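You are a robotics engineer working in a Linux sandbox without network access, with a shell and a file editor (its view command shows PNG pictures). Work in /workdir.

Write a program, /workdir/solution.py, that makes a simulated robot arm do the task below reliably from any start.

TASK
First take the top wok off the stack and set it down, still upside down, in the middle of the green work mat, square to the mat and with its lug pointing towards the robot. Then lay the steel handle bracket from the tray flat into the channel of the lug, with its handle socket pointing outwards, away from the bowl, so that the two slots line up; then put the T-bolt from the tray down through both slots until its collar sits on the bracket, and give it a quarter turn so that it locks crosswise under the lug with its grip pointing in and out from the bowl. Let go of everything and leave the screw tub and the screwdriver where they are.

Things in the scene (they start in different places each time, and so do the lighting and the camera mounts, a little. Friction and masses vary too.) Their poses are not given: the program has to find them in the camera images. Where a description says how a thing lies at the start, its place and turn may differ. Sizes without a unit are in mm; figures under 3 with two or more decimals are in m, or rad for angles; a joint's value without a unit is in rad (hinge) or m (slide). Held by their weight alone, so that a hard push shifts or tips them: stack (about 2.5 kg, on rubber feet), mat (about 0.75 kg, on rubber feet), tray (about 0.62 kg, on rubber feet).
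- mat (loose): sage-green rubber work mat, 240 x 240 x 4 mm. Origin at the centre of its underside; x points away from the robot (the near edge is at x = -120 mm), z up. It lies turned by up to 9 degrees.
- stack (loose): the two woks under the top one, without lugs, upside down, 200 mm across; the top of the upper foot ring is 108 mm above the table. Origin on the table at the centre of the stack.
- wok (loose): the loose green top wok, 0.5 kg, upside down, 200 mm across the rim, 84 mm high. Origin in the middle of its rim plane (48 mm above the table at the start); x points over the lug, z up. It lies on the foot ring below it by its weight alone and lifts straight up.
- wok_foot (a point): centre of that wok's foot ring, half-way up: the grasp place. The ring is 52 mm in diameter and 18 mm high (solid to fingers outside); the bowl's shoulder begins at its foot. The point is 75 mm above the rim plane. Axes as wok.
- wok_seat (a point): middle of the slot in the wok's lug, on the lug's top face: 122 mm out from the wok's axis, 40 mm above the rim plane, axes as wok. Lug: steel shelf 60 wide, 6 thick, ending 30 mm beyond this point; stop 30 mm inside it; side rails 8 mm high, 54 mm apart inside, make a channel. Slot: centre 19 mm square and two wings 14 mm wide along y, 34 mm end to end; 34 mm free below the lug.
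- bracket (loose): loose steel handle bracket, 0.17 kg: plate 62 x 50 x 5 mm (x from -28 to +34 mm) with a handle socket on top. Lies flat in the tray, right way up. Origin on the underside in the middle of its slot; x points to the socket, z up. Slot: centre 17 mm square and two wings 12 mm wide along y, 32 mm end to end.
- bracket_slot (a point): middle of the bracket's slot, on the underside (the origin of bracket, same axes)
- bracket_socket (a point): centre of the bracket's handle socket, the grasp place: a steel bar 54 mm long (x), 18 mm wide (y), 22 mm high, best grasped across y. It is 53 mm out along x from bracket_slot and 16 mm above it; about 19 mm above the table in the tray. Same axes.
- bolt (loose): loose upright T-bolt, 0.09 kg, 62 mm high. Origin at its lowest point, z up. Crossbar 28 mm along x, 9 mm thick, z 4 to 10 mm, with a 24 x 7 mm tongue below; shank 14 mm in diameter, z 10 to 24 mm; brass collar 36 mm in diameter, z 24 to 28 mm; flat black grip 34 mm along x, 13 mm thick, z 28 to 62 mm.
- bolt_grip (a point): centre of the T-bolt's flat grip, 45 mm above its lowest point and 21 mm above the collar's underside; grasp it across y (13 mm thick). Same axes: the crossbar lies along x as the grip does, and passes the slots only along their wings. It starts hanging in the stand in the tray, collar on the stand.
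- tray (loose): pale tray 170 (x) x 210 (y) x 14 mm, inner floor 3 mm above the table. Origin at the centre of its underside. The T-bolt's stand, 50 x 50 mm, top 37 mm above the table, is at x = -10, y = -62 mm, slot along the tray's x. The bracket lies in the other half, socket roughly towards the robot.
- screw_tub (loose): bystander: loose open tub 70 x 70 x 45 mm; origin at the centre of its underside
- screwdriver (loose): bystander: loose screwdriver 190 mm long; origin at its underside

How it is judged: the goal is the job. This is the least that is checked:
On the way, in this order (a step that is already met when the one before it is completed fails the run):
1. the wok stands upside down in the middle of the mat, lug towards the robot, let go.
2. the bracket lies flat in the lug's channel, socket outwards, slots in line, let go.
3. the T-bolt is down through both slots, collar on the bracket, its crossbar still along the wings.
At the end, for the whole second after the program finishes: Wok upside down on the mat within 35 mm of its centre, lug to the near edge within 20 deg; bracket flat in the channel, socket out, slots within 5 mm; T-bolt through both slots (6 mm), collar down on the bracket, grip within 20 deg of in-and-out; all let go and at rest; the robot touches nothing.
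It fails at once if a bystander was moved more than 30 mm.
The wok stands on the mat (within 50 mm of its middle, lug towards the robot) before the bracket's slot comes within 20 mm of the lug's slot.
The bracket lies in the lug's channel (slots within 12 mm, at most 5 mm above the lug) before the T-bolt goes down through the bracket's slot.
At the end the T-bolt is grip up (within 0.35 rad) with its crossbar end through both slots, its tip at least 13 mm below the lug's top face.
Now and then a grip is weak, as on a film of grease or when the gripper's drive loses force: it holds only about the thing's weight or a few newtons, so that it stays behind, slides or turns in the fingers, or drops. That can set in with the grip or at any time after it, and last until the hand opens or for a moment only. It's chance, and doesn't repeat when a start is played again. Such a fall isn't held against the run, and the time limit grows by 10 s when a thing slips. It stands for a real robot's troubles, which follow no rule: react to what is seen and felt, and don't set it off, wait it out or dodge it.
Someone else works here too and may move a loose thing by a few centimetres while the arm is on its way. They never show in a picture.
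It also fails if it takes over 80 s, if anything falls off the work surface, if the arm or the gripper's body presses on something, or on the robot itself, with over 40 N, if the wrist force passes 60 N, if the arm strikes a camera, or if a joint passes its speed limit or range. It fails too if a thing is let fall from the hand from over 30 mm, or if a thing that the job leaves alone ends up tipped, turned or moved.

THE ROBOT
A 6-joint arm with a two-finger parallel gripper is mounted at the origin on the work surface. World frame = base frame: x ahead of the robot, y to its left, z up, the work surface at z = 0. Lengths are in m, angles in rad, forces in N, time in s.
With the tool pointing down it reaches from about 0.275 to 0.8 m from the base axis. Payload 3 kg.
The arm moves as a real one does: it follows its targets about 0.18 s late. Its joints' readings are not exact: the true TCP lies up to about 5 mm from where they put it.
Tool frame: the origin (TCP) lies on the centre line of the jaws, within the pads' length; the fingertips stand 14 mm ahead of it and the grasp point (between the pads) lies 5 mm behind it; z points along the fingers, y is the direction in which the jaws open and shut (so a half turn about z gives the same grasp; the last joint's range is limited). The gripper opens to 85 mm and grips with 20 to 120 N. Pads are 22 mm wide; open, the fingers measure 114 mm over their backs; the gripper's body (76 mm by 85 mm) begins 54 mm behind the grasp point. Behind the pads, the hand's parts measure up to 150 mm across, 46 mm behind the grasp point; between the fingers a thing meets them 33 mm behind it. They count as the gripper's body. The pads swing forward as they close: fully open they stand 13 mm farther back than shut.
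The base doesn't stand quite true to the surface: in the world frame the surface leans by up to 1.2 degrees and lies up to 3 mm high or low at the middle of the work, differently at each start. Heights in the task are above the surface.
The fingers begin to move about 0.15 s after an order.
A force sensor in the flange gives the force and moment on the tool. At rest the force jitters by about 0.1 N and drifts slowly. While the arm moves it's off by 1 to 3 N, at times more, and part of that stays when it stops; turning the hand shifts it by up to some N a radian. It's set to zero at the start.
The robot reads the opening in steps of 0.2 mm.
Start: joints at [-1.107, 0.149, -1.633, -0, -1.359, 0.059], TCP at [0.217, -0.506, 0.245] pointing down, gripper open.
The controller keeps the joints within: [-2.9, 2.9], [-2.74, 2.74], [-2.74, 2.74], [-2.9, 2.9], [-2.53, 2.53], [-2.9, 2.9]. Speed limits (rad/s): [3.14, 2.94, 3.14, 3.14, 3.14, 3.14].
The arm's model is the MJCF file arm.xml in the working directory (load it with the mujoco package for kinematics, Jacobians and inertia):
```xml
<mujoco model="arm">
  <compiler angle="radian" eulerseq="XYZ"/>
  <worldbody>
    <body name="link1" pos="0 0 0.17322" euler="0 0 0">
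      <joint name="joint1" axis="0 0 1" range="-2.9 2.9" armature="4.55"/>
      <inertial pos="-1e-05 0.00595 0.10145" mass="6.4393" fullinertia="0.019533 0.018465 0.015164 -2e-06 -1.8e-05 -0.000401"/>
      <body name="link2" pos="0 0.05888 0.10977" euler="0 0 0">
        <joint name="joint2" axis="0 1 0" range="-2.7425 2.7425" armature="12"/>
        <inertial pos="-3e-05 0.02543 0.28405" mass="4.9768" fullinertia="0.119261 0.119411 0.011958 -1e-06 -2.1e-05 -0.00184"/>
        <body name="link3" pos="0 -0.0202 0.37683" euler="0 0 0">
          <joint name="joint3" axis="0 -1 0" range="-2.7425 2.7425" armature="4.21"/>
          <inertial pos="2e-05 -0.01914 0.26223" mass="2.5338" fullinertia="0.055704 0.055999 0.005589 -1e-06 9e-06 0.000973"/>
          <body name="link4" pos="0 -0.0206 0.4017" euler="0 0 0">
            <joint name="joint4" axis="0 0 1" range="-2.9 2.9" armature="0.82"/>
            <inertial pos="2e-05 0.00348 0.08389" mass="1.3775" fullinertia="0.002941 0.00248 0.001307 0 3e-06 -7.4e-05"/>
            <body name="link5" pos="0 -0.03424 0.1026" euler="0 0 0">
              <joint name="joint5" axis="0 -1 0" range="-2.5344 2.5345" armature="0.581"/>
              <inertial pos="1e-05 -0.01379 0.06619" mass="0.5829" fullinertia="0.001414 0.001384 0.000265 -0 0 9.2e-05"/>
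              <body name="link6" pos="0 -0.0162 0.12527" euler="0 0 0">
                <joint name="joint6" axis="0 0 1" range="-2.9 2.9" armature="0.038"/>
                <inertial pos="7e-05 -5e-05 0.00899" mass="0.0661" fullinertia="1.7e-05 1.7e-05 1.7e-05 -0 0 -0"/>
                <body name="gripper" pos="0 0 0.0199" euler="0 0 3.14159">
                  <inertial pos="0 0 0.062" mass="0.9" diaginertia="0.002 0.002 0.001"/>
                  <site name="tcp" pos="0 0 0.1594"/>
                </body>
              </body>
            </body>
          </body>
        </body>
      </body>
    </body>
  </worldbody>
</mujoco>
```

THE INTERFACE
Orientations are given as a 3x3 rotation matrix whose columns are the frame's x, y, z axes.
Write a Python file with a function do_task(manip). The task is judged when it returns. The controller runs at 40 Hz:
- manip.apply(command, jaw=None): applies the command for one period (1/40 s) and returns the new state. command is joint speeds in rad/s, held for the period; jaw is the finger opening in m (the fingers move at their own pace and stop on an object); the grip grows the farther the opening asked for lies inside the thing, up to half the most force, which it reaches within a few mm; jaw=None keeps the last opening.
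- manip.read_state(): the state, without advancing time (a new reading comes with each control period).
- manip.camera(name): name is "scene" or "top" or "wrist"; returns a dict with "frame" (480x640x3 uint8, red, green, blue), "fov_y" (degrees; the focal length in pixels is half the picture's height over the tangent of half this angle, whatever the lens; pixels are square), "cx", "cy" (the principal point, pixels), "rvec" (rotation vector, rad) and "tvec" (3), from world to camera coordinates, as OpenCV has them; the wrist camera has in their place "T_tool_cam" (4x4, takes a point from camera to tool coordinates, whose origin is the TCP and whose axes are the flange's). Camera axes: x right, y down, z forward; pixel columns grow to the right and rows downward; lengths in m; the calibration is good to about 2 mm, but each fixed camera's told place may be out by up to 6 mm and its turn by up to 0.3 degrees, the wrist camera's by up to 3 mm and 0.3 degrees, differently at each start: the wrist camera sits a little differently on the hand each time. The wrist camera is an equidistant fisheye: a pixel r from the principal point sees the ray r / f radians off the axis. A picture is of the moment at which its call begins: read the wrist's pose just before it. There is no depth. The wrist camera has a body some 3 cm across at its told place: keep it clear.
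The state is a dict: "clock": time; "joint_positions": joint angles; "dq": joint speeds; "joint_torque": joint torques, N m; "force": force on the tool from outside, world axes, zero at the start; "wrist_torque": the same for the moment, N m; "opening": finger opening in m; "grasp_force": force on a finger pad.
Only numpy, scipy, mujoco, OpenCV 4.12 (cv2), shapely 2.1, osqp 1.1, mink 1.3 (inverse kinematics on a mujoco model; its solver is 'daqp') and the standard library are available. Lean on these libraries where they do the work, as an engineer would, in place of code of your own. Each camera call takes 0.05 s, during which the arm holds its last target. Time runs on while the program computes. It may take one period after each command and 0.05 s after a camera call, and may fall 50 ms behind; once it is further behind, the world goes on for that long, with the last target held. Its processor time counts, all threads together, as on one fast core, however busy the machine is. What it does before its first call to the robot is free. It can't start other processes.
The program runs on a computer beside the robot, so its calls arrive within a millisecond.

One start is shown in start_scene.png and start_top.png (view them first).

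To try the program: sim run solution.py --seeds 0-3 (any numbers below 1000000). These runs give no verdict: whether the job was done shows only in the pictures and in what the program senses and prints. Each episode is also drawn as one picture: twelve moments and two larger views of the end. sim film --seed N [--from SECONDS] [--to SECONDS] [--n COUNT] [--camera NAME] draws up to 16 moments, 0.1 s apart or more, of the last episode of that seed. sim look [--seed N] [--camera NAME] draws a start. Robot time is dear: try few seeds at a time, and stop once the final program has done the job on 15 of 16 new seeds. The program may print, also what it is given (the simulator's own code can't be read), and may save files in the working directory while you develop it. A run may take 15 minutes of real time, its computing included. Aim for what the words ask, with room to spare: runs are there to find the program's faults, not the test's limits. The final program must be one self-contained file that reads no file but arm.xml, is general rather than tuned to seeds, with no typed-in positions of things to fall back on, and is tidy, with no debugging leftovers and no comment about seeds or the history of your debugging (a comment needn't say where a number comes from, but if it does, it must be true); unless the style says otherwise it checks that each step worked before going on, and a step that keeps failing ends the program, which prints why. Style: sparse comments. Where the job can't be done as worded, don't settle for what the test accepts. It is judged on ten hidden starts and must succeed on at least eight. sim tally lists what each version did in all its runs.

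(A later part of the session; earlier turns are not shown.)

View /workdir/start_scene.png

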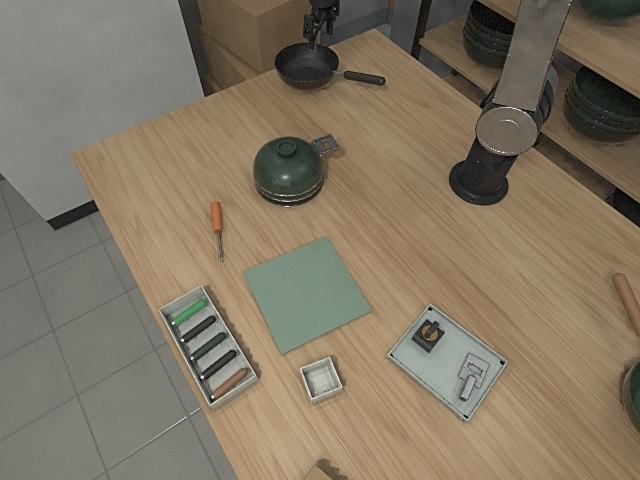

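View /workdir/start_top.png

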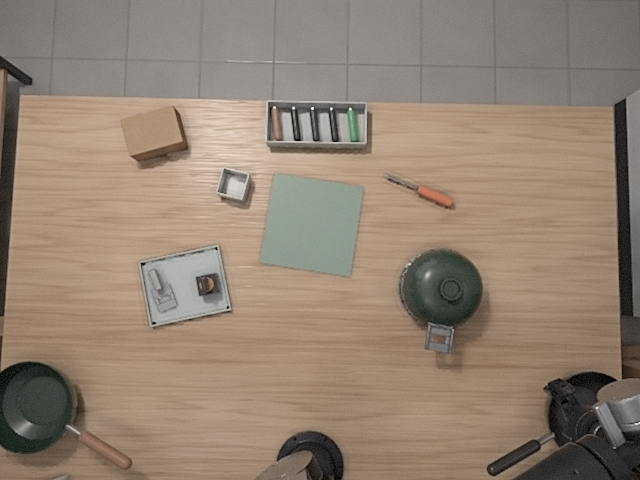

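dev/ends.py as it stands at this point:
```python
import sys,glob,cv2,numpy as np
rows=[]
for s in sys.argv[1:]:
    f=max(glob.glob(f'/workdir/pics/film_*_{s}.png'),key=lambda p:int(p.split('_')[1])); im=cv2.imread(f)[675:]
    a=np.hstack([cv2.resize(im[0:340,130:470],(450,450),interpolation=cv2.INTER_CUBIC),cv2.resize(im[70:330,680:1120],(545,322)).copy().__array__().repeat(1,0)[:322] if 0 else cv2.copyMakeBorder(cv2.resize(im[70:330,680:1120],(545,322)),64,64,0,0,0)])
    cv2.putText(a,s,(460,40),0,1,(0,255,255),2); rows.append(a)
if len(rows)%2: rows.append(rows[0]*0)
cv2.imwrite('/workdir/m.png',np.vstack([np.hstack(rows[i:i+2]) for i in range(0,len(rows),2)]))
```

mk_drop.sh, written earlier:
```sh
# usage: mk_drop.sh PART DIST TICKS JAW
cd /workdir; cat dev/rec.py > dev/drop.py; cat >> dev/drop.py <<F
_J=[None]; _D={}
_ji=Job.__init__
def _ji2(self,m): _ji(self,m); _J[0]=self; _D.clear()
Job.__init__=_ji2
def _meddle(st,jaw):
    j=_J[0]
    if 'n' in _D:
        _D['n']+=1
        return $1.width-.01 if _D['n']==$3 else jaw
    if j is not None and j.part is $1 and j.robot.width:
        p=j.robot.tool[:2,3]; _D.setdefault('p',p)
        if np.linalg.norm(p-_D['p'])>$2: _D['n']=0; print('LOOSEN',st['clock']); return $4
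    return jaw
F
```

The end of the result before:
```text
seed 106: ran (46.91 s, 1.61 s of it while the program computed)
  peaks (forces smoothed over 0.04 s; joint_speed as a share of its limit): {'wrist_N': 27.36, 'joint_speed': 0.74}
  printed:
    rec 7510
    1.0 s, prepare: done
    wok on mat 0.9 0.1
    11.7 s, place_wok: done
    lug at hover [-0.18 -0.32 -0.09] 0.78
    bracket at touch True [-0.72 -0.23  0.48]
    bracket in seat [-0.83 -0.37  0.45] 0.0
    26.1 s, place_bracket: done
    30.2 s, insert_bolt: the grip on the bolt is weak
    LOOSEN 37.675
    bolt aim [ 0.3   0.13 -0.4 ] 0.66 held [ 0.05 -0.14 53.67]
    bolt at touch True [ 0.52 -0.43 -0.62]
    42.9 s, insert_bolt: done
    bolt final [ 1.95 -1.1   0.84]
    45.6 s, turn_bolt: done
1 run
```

```bash
cd /workdir; sh dev/mk_drop.sh BOLT_PART 0.05 4 0.01304 && sim run dev/drop.py --seeds 33 2>&1 | grep -v drawn
```

```text
seed 33: ran (42.97 s, 1.19 s of it while the program computed)
  peaks (forces smoothed over 0.04 s; joint_speed as a share of its limit): {'wrist_N': 25.38, 'joint_speed': 0.76}; upsets: ['mat was moved 18 mm at 7.6 s']
  printed:
    rec 5679
    1.0 s, prepare: done
    wok on mat 1.1 0.1
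    11.7 s, place_wok: done
    lug at hover [-0.58 -0.14 -0.27] 0.7
    bracket at touch True [-0.67  0.3   0.17]
    bracket in seat [-1.05  0.18 -0.06] 0.0
    27.1 s, place_bracket: done
    LOOSEN 33.575
    bolt aim [ 0.52  0.32 -0.22] 0.79 held [-0.11 -0.14 70.15]
    bolt at touch True [ 0.49 -0.2  -1.02]
    38.9 s, insert_bolt: done
    bolt final [ 1.7  -1.67  1.82]
    41.6 s, turn_bolt: done
1 run
```

```bash
cd /workdir && awk 'length>120' solution.py; grep -c DBG solution.py; md5sum solution.py && sim run solution.py --seeds 200-203 2>&1 | grep -v drawn; python dev/ends.py 200 201 202 203
```

View /workdir/m.png

```text
0
6808e6bbda96dc9258f491f31fe72e23  solution.py
seed 200: ran (48.86 s, 1.43 s of it while the program computed)
  peaks (forces smoothed over 0.04 s; joint_speed as a share of its limit): {'wrist_N': 23.25, 'joint_speed': 0.75}
  printed:
    1.0 s, prepare: done
    12.8 s, place_wok: done
    28.0 s, place_bracket: done
    32.4 s, insert_bolt: the grip on the bolt is weak
    44.8 s, insert_bolt: done
    47.5 s, turn_bolt: done
seed 201: ran (42.26 s, 1.81 s of it while the program computed)
  peaks (forces smoothed over 0.04 s; joint_speed as a share of its limit): {'wrist_N': 25.56, 'joint_speed': 0.73}
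  printed:
    1.1 s, prepare: done
    13.1 s, place_wok: done
    25.9 s, place_bracket: done
    37.9 s, insert_bolt: done
    40.6 s, turn_bolt: done
seed 202: ran (48.15 s, 1.38 s of it while the program computed)
  peaks (forces smoothed over 0.04 s; joint_speed as a share of its limit): {'wrist_N': 24.6, 'joint_speed': 0.73}
  printed:
    1.1 s, prepare: done
    13.1 s, place_wok: done
    26.4 s, place_bracket: done
    31.0 s, insert_bolt: the grip on the bolt is weak
    44.1 s, insert_bolt: done
    46.8 s, turn_bolt: done
seed 203: ran (49.43 s, 1.77 s of it while the program computed)
  peaks (forces smoothed over 0.04 s; joint_speed as a share of its limit): {'wrist_N': 19.46, 'joint_speed': 0.74}; upsets: ['mat was moved 23 mm at 9.4 s']
  printed:
    1.1 s, prepare: done
    12.9 s, place_wok: done
    18.8 s, place_bracket: the grip on the bracket is weak
    33.3 s, place_bracket: done
    45.4 s, insert_bolt: done
    48.1 s, turn_bolt: done
4 run
```

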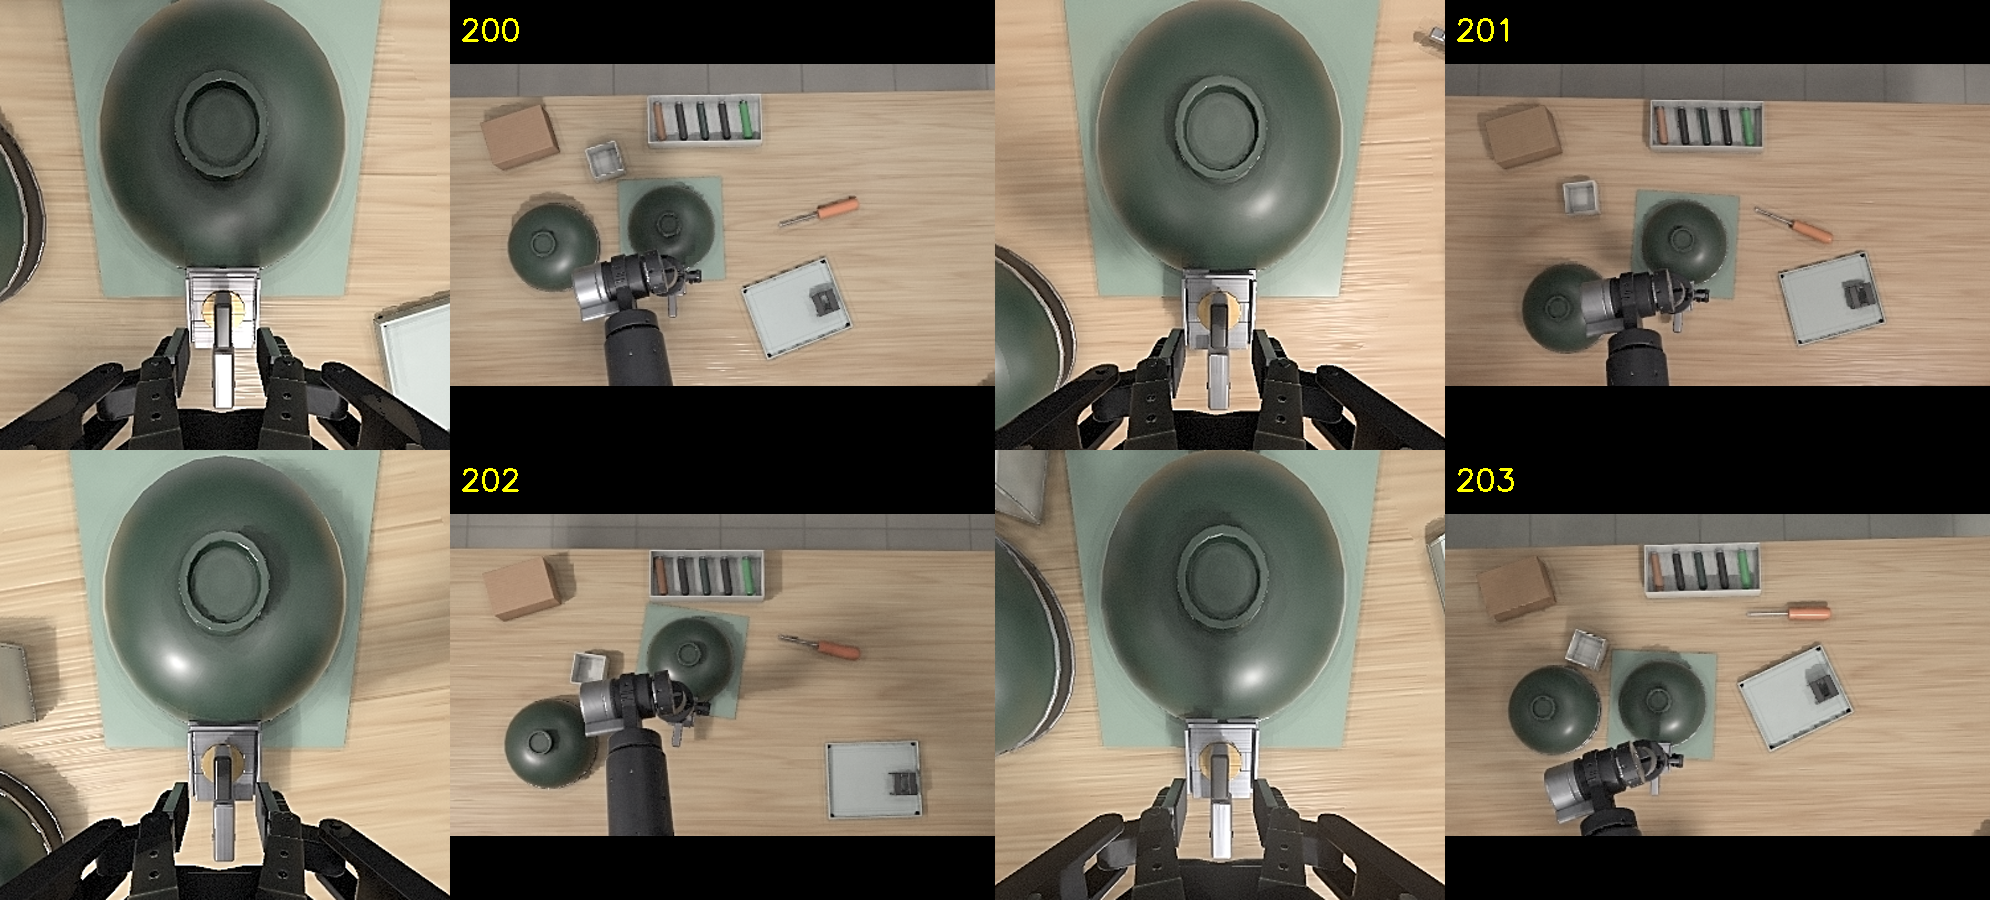

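```bash
cd /workdir && sim run solution.py --seeds 204-207 2>&1 | grep -v drawn; python dev/ends.py 204 205 206 207
```

View /workdir/m.png

```text
seed 204: ran (44.58 s, 1.81 s of it while the program computed)
  peaks (forces smoothed over 0.04 s; joint_speed as a share of its limit): {'wrist_N': 24.55, 'joint_speed': 0.76}
  printed:
    1.3 s, prepare: done
    13.6 s, place_wok: done
    28.7 s, place_bracket: done
    40.5 s, insert_bolt: done
    43.2 s, turn_bolt: done
seed 205: ran (41.8 s, 1.27 s of it while the program computed)
  peaks (forces smoothed over 0.04 s; joint_speed as a share of its limit): {'wrist_N': 24.14, 'joint_speed': 0.72}; upsets: ['mat was moved 21 mm at 9.1 s']
  printed:
    1.0 s, prepare: done
    13.4 s, place_wok: done
    26.1 s, place_bracket: done
    37.8 s, insert_bolt: done
    40.5 s, turn_bolt: done
seed 206: ran (44.22 s, 1.39 s of it while the program computed)
  peaks (forces smoothed over 0.04 s; joint_speed as a share of its limit): {'wrist_N': 24.34, 'joint_speed': 0.75}; upsets: ['mat was moved 22 mm at 9.4 s']
  printed:
    1.1 s, prepare: done
    13.0 s, place_wok: done
    28.4 s, place_bracket: done
    40.1 s, insert_bolt: done
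    42.9 s, turn_bolt: done
seed 207: ran (44.52 s, 1.77 s of it while the program computed)
  peaks (forces smoothed over 0.04 s; joint_speed as a share of its limit): {'wrist_N': 25.33, 'joint_speed': 0.76}; upsets: ['mat was moved 16 mm at 2.6 s']
  printed:
    1.2 s, prepare: done
    13.2 s, place_wok: done
    28.5 s, place_bracket: done
    40.4 s, insert_bolt: done
    43.2 s, turn_bolt: done
4 run
```

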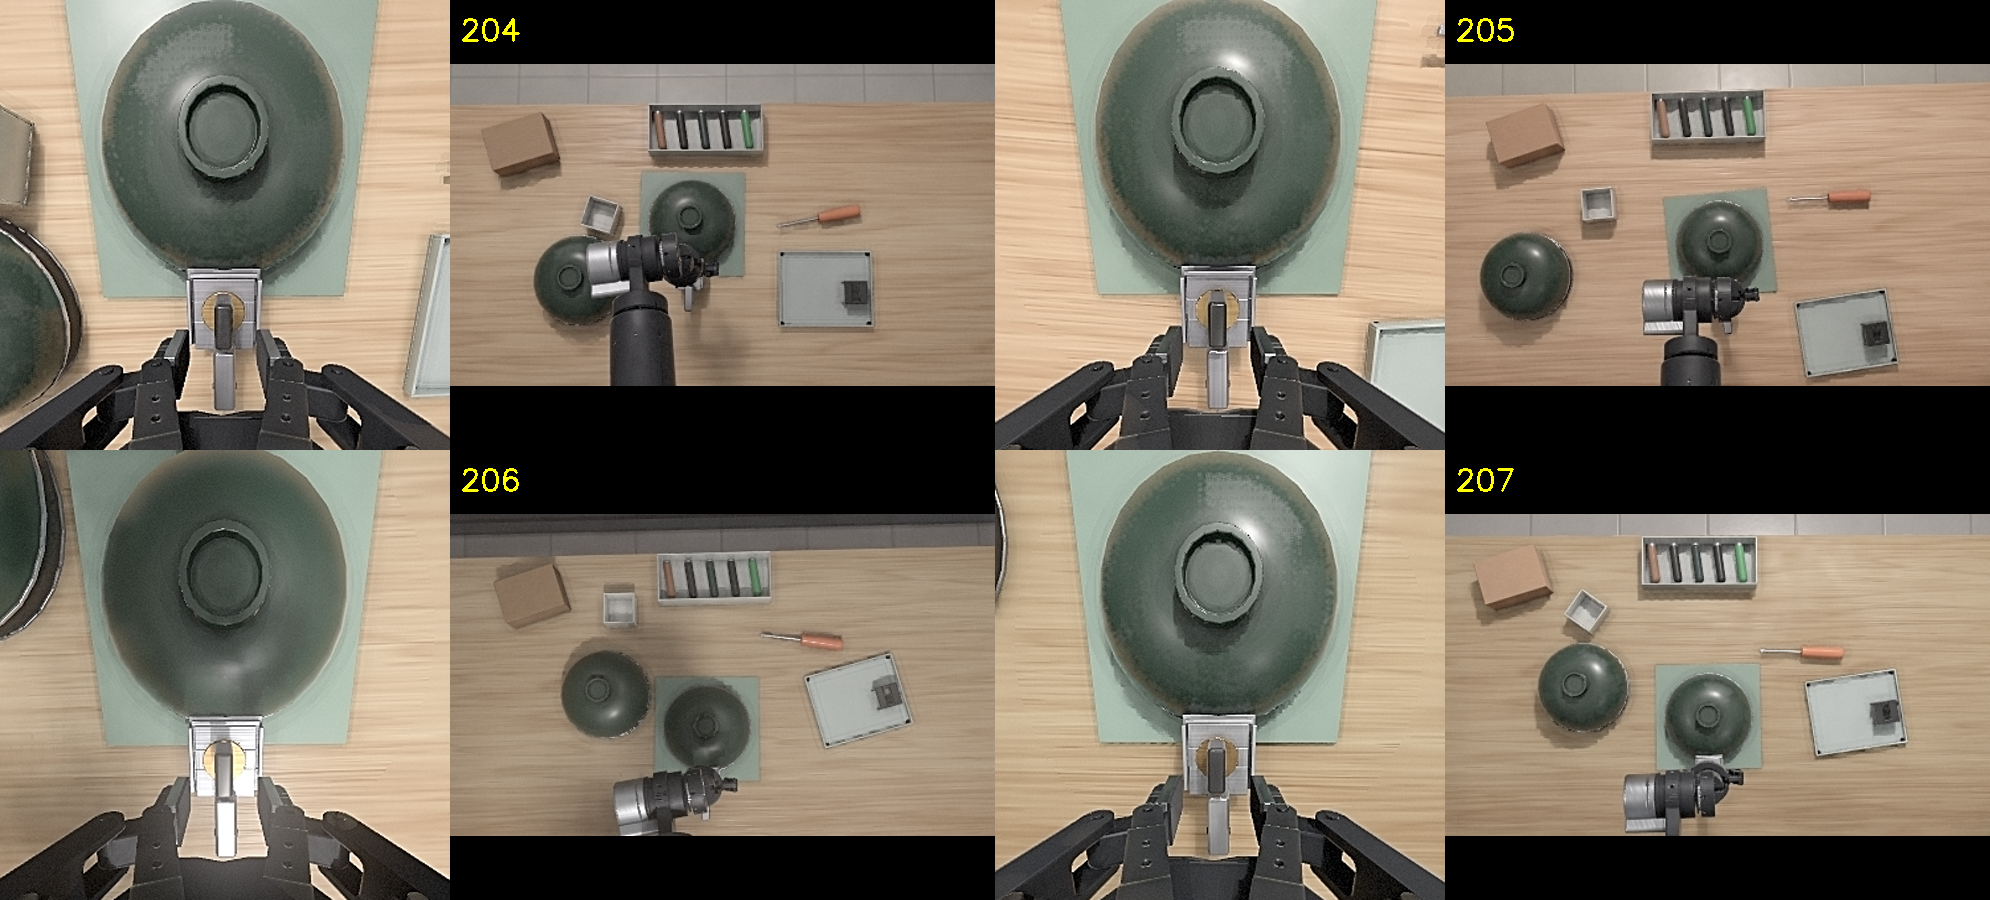

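```bash
cd /workdir && sim run solution.py --seeds 208-211 2>&1 | grep -v drawn; python dev/ends.py 208 209 210 211
```

View /workdir/m.png

```text
seed 208: ran (41.14 s, 1.14 s of it while the program computed)
  peaks (forces smoothed over 0.04 s; joint_speed as a share of its limit): {'wrist_N': 24.79, 'joint_speed': 0.72}
  printed:
    0.9 s, prepare: done
    13.1 s, place_wok: done
    25.2 s, place_bracket: done
    37.1 s, insert_bolt: done
    39.8 s, turn_bolt: done
seed 209: ran (43.49 s, 1.27 s of it while the program computed)
  peaks (forces smoothed over 0.04 s; joint_speed as a share of its limit): {'wrist_N': 26.37, 'joint_speed': 0.76}
  printed:
    1.1 s, prepare: done
    12.1 s, place_wok: done
    27.7 s, place_bracket: done
    39.4 s, insert_bolt: done
    42.1 s, turn_bolt: done
seed 210: ran (41.34 s, 1.42 s of it while the program computed)
  peaks (forces smoothed over 0.04 s; joint_speed as a share of its limit): {'wrist_N': 26.2, 'joint_speed': 0.74}; upsets: ['mat was moved 23 mm at 7.9 s']
  printed:
    1.0 s, prepare: done
    12.4 s, place_wok: done
    25.3 s, place_bracket: done
    37.3 s, insert_bolt: done
    40.0 s, turn_bolt: done
seed 211: ran (50.63 s, 2.0 s of it while the program computed)
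  peaks (forces smoothed over 0.04 s; joint_speed as a share of its limit): {'wrist_N': 26.16, 'joint_speed': 0.72}; upsets: ['mat was moved 22 mm at 16.1 s']
  printed:
    1.1 s, prepare: done
    6.6 s, place_wok: the grip on the wok is weak
    21.4 s, place_wok: done
    34.7 s, place_bracket: done
    46.6 s, insert_bolt: done
    49.3 s, turn_bolt: done
4 run
```

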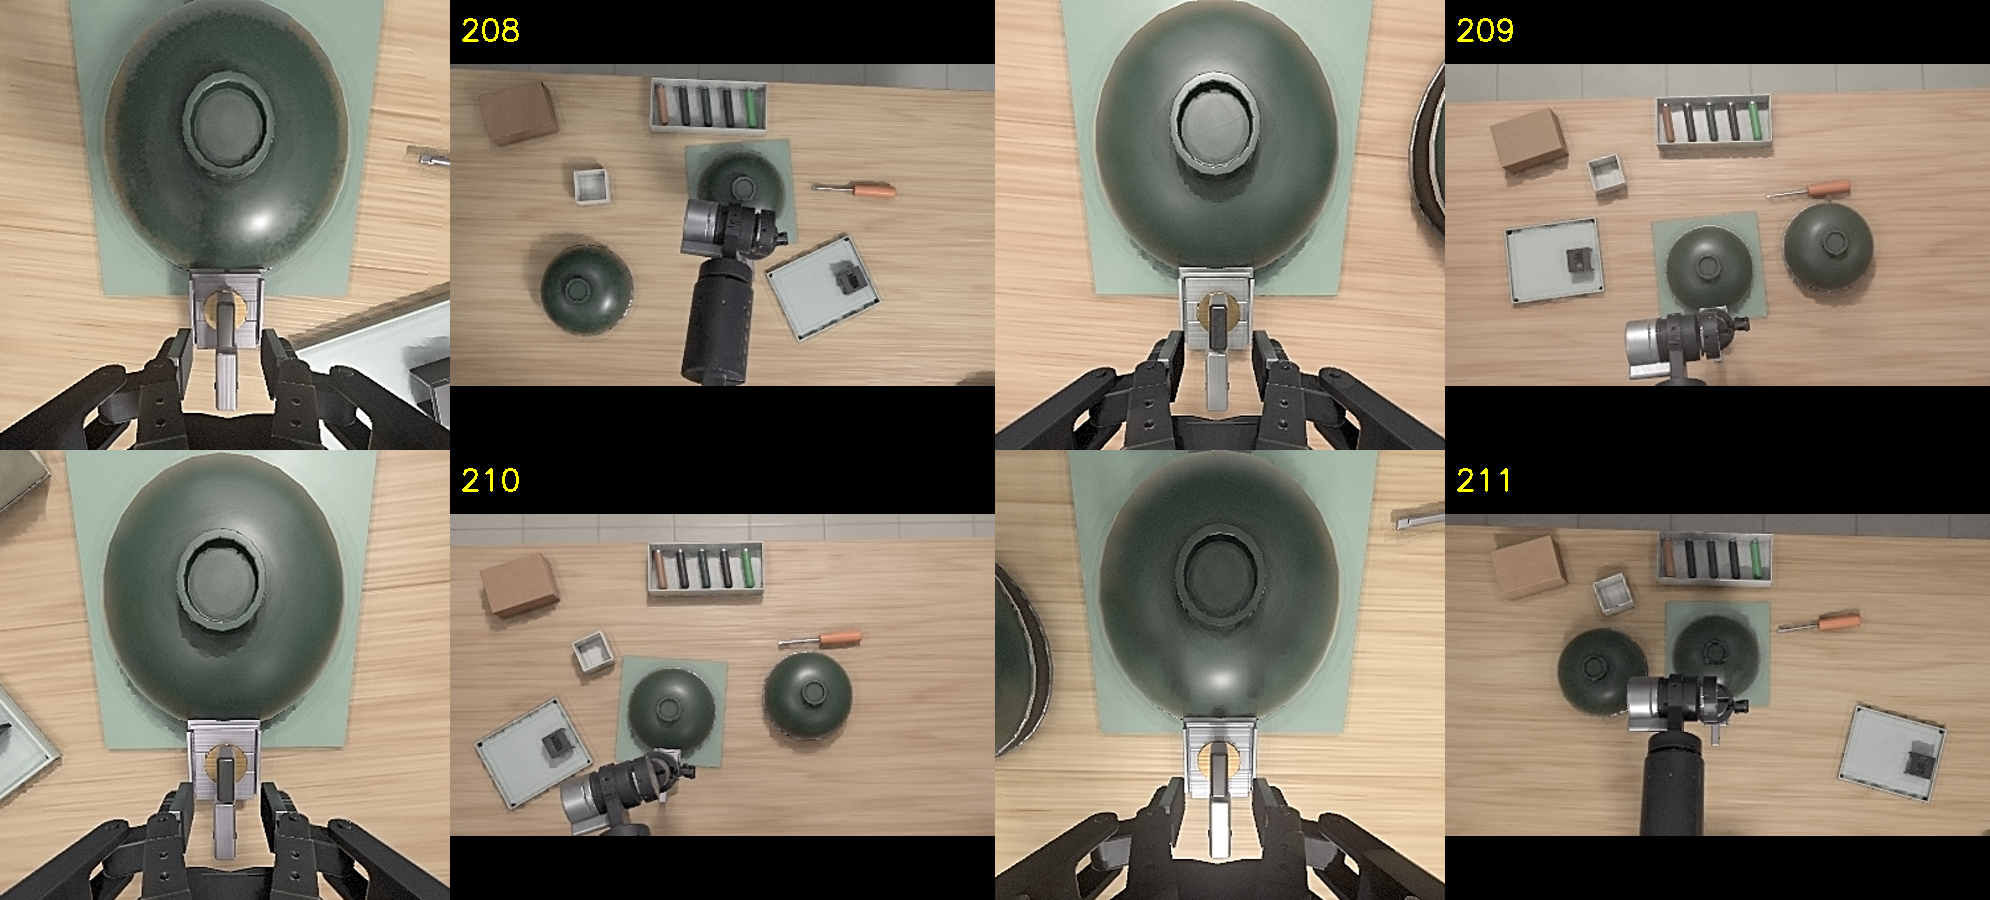

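```bash
cd /workdir && sim film --seed 211 --from 14 --to 22 --n 12 --camera wrist
```

View /workdir/pics/part_9_211.png

```text
picture: /workdir/pics/part_9_211.png
```

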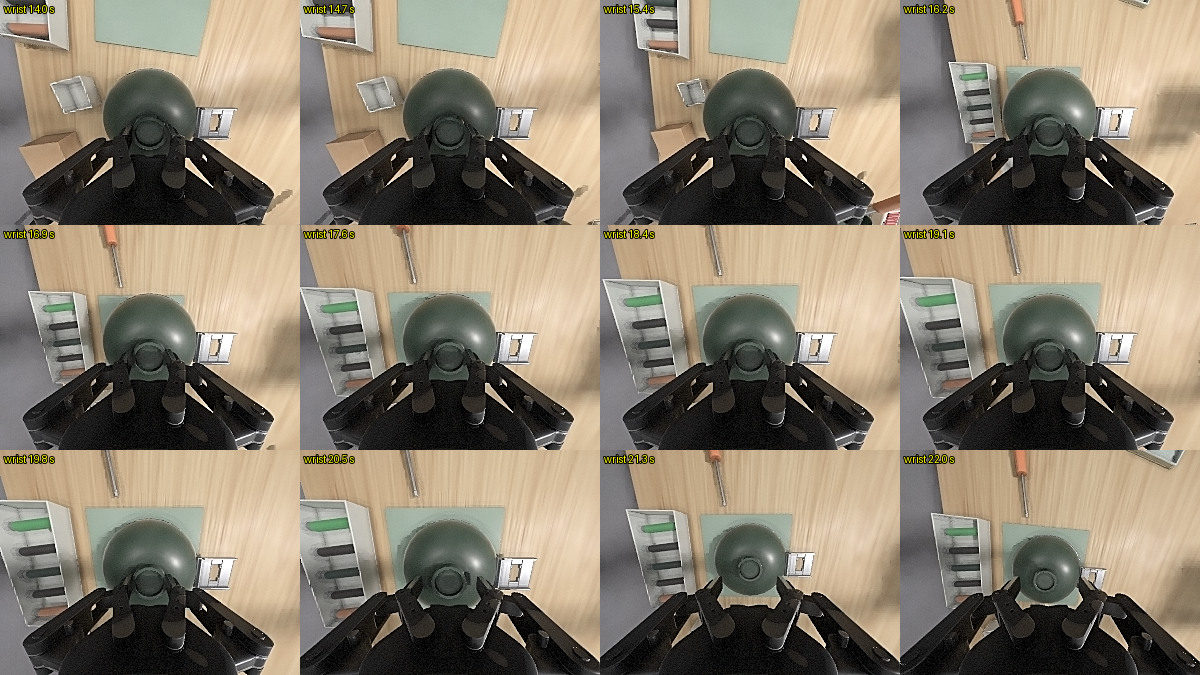

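```bash
cd /workdir && sim run solution.py --seeds 212-215 2>&1 | grep -v drawn; python dev/ends.py 212 213 214 215; md5sum solution.py; sim tally | tail -14
```

View /workdir/m.png

```text
seed 212: ran (43.06 s, 1.18 s of it while the program computed)
  peaks (forces smoothed over 0.04 s; joint_speed as a share of its limit): {'wrist_N': 25.74, 'joint_speed': 0.77}
  printed:
    1.1 s, prepare: done
    11.4 s, place_wok: done
    27.3 s, place_bracket: done
    39.0 s, insert_bolt: done
    41.7 s, turn_bolt: done
seed 213: ran (56.13 s, 1.48 s of it while the program computed)
  peaks (forces smoothed over 0.04 s; joint_speed as a share of its limit): {'wrist_N': 25.6, 'joint_speed': 0.72}
  printed:
    1.0 s, prepare: done
    12.2 s, place_wok: done
    25.5 s, place_bracket: done
    36.9 s, insert_bolt: done
    39.6 s, turn_bolt: the bolt is 11 mm aside, -6 mm high and 0 degrees off
    44.7 s, turn_bolt: the bolt is 10 mm aside, -6 mm high and 0 degrees off
    49.5 s, turn_bolt: the bolt is 9 mm aside, -5 mm high and 1 degrees off
    54.3 s, turn_bolt: the bolt is 9 mm aside, -4 mm high and 0 degrees off
    giving up: turn_bolt keeps failing
seed 214: ran (41.87 s, 1.39 s of it while the program computed)
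  peaks (forces smoothed over 0.04 s; joint_speed as a share of its limit): {'wrist_N': 27.31, 'joint_speed': 0.73}; upsets: ['mat was moved 24 mm at 2.5 s']
  printed:
    1.0 s, prepare: done
    13.2 s, place_wok: done
    25.8 s, place_bracket: done
    37.8 s, insert_bolt: done
    40.5 s, turn_bolt: done
seed 215: ran (42.23 s, 1.27 s of it while the program computed)
  peaks (forces smoothed over 0.04 s; joint_speed as a share of its limit): {'wrist_N': 28.92, 'joint_speed': 0.73}; upsets: ['mat was moved 25 mm at 2.3 s']
  printed:
    0.9 s, prepare: done
    12.8 s, place_wok: done
    26.2 s, place_bracket: done
    38.1 s, insert_bolt: done
    40.9 s, turn_bolt: done
4 run
6808e6bbda96dc9258f491f31fe72e23  solution.py
versions 1-10: 18 runs
version 11, dev/drop.py: 1 runs, on seeds 9; peak wrist force 25 N, highest fall 58 mm, largest shift of a thing to be left alone 0 mm
version 12, dev/drop.py: 1 runs, on seeds 13; peak wrist force 26 N, highest fall 75 mm, largest shift of a thing to be left alone 0 mm
version 13, dev/drop.py: 1 runs, on seeds 14; peak wrist force 26 N, highest fall 104 mm, largest shift of a thing to be left alone 0 mm
version 14, dev/drop.py: 1 runs, on seeds 14; peak wrist force 23 N, highest fall 41 mm, largest shift of a thing to be left alone 0 mm
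version 15, dev/e4.py: 1 runs, on seeds 15; peak wrist force 29 N, highest fall 58 mm, largest shift of a thing to be left alone 0 mm
version 16, dev/drop.py: 1 runs, on seeds 16; peak wrist force 24 N, highest fall 0 mm, largest shift of a thing to be left alone 0 mm
version 17, dev/e5.py: 1 runs, on seeds 17; peak wrist force 24 N, highest fall 4 mm, largest shift of a thing to be left alone 0 mm
version 18, dev/rec.py: 5 runs, on seeds 23,28,43,105-106; peak wrist force 28 N, highest fall 0 mm, largest shift of a thing to be left alone 0 mm
version 19, solution.py: 8 runs, on seeds 100-107; peak wrist force 27 N, highest fall 3 mm, largest shift of a thing to be left alone 0 mm
version 20, dev/drop.py: 1 runs, on seeds 106; peak wrist force 27 N, highest fall 0 mm, largest shift of a thing to be left alone 0 mm
version 21, dev/drop.py: 1 runs, on seeds 33; peak wrist force 25 N, highest fall 0 mm, largest shift of a thing to be left alone 0 mm
version 22, solution.py as it stands: 16 runs, on seeds 200-215; peak wrist force 29 N, highest fall 0 mm, largest shift of a thing to be left alone 0 mm
```

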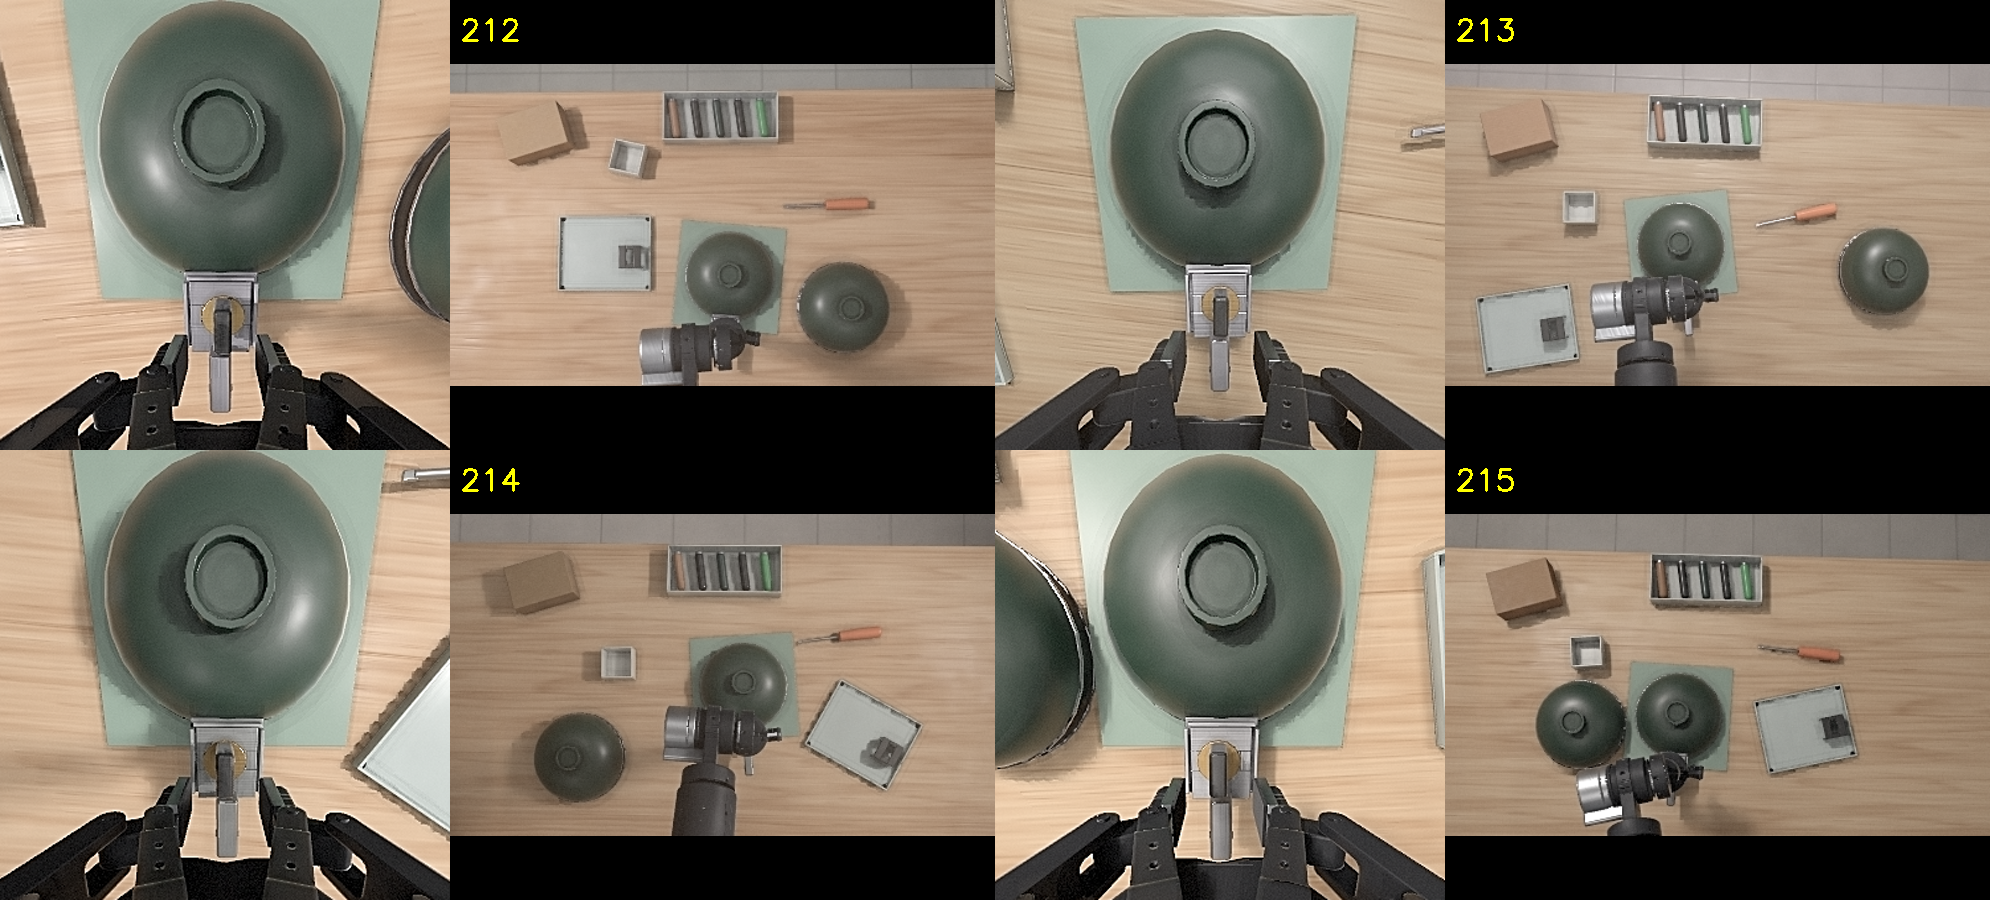

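```bash
cd /workdir && sim film --seed 213 --from 35 --to 56 --n 16 --camera wrist; python - <<'E'
import cv2,glob,numpy as np
o=[]
for s,box in (('213',(675+190,675+310,240,360)),('215',(675+190,675+320,235,365))):
    f=max(glob.glob(f'/workdir/pics/film_*_{s}.png'),key=lambda p:int(p.split('_')[1])); im=cv2.imread(f)
    o.append(cv2.resize(im[box[0]:box[1],box[2]:box[3]],(780,780),interpolation=cv2.INTER_CUBIC))
cv2.imwrite('/workdir/m3.png',np.hstack(o))
E
```

View /workdir/m3.png

View /workdir/pics/part_10_213.png

```text
picture: /workdir/pics/part_10_213.png
```

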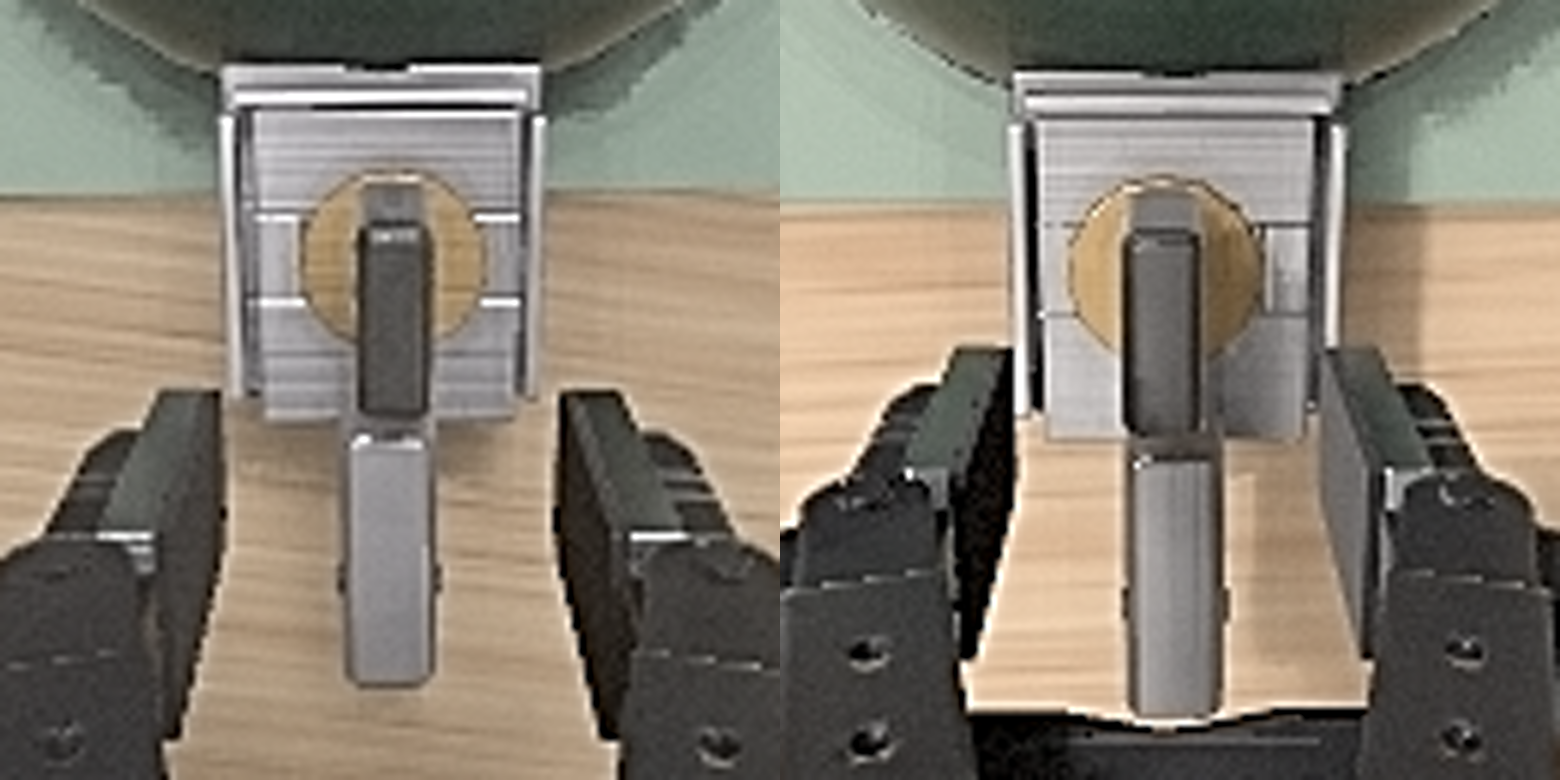

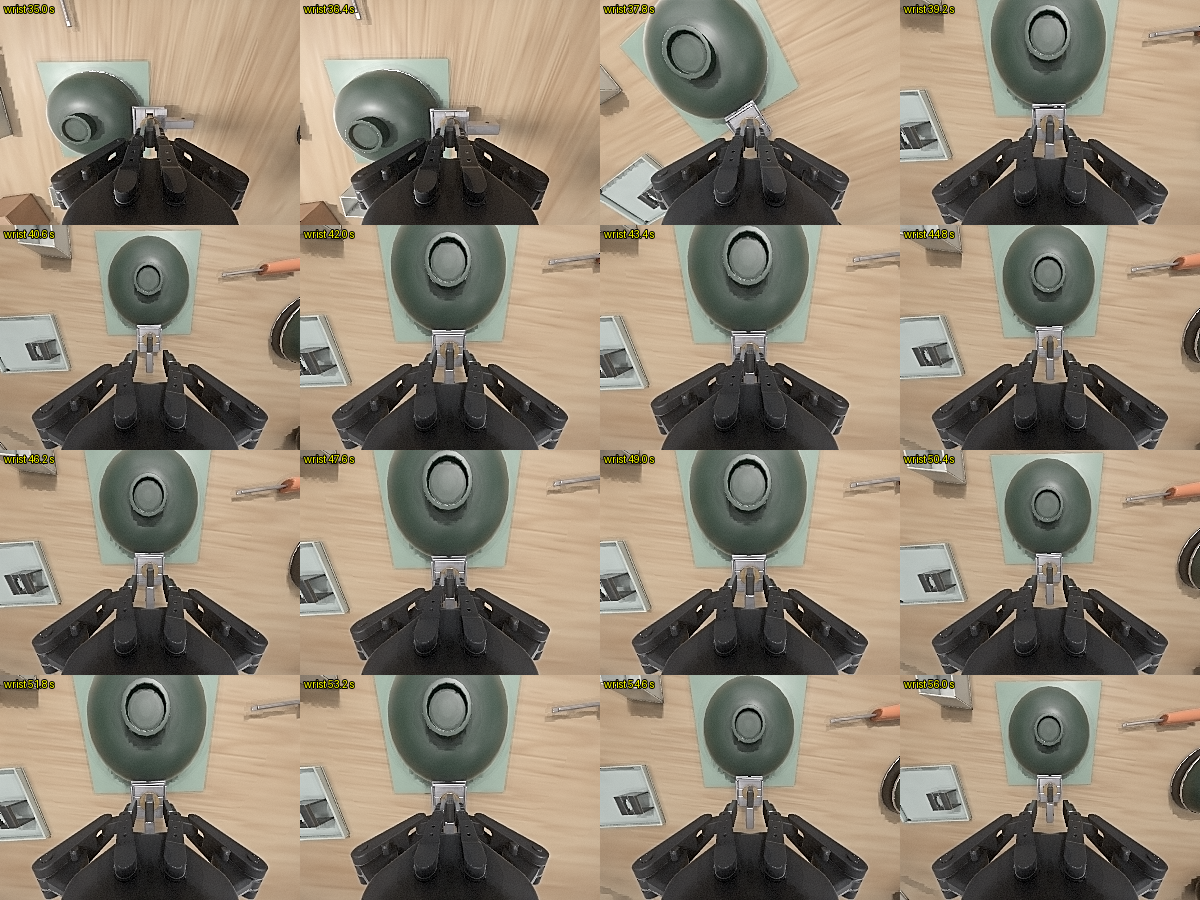

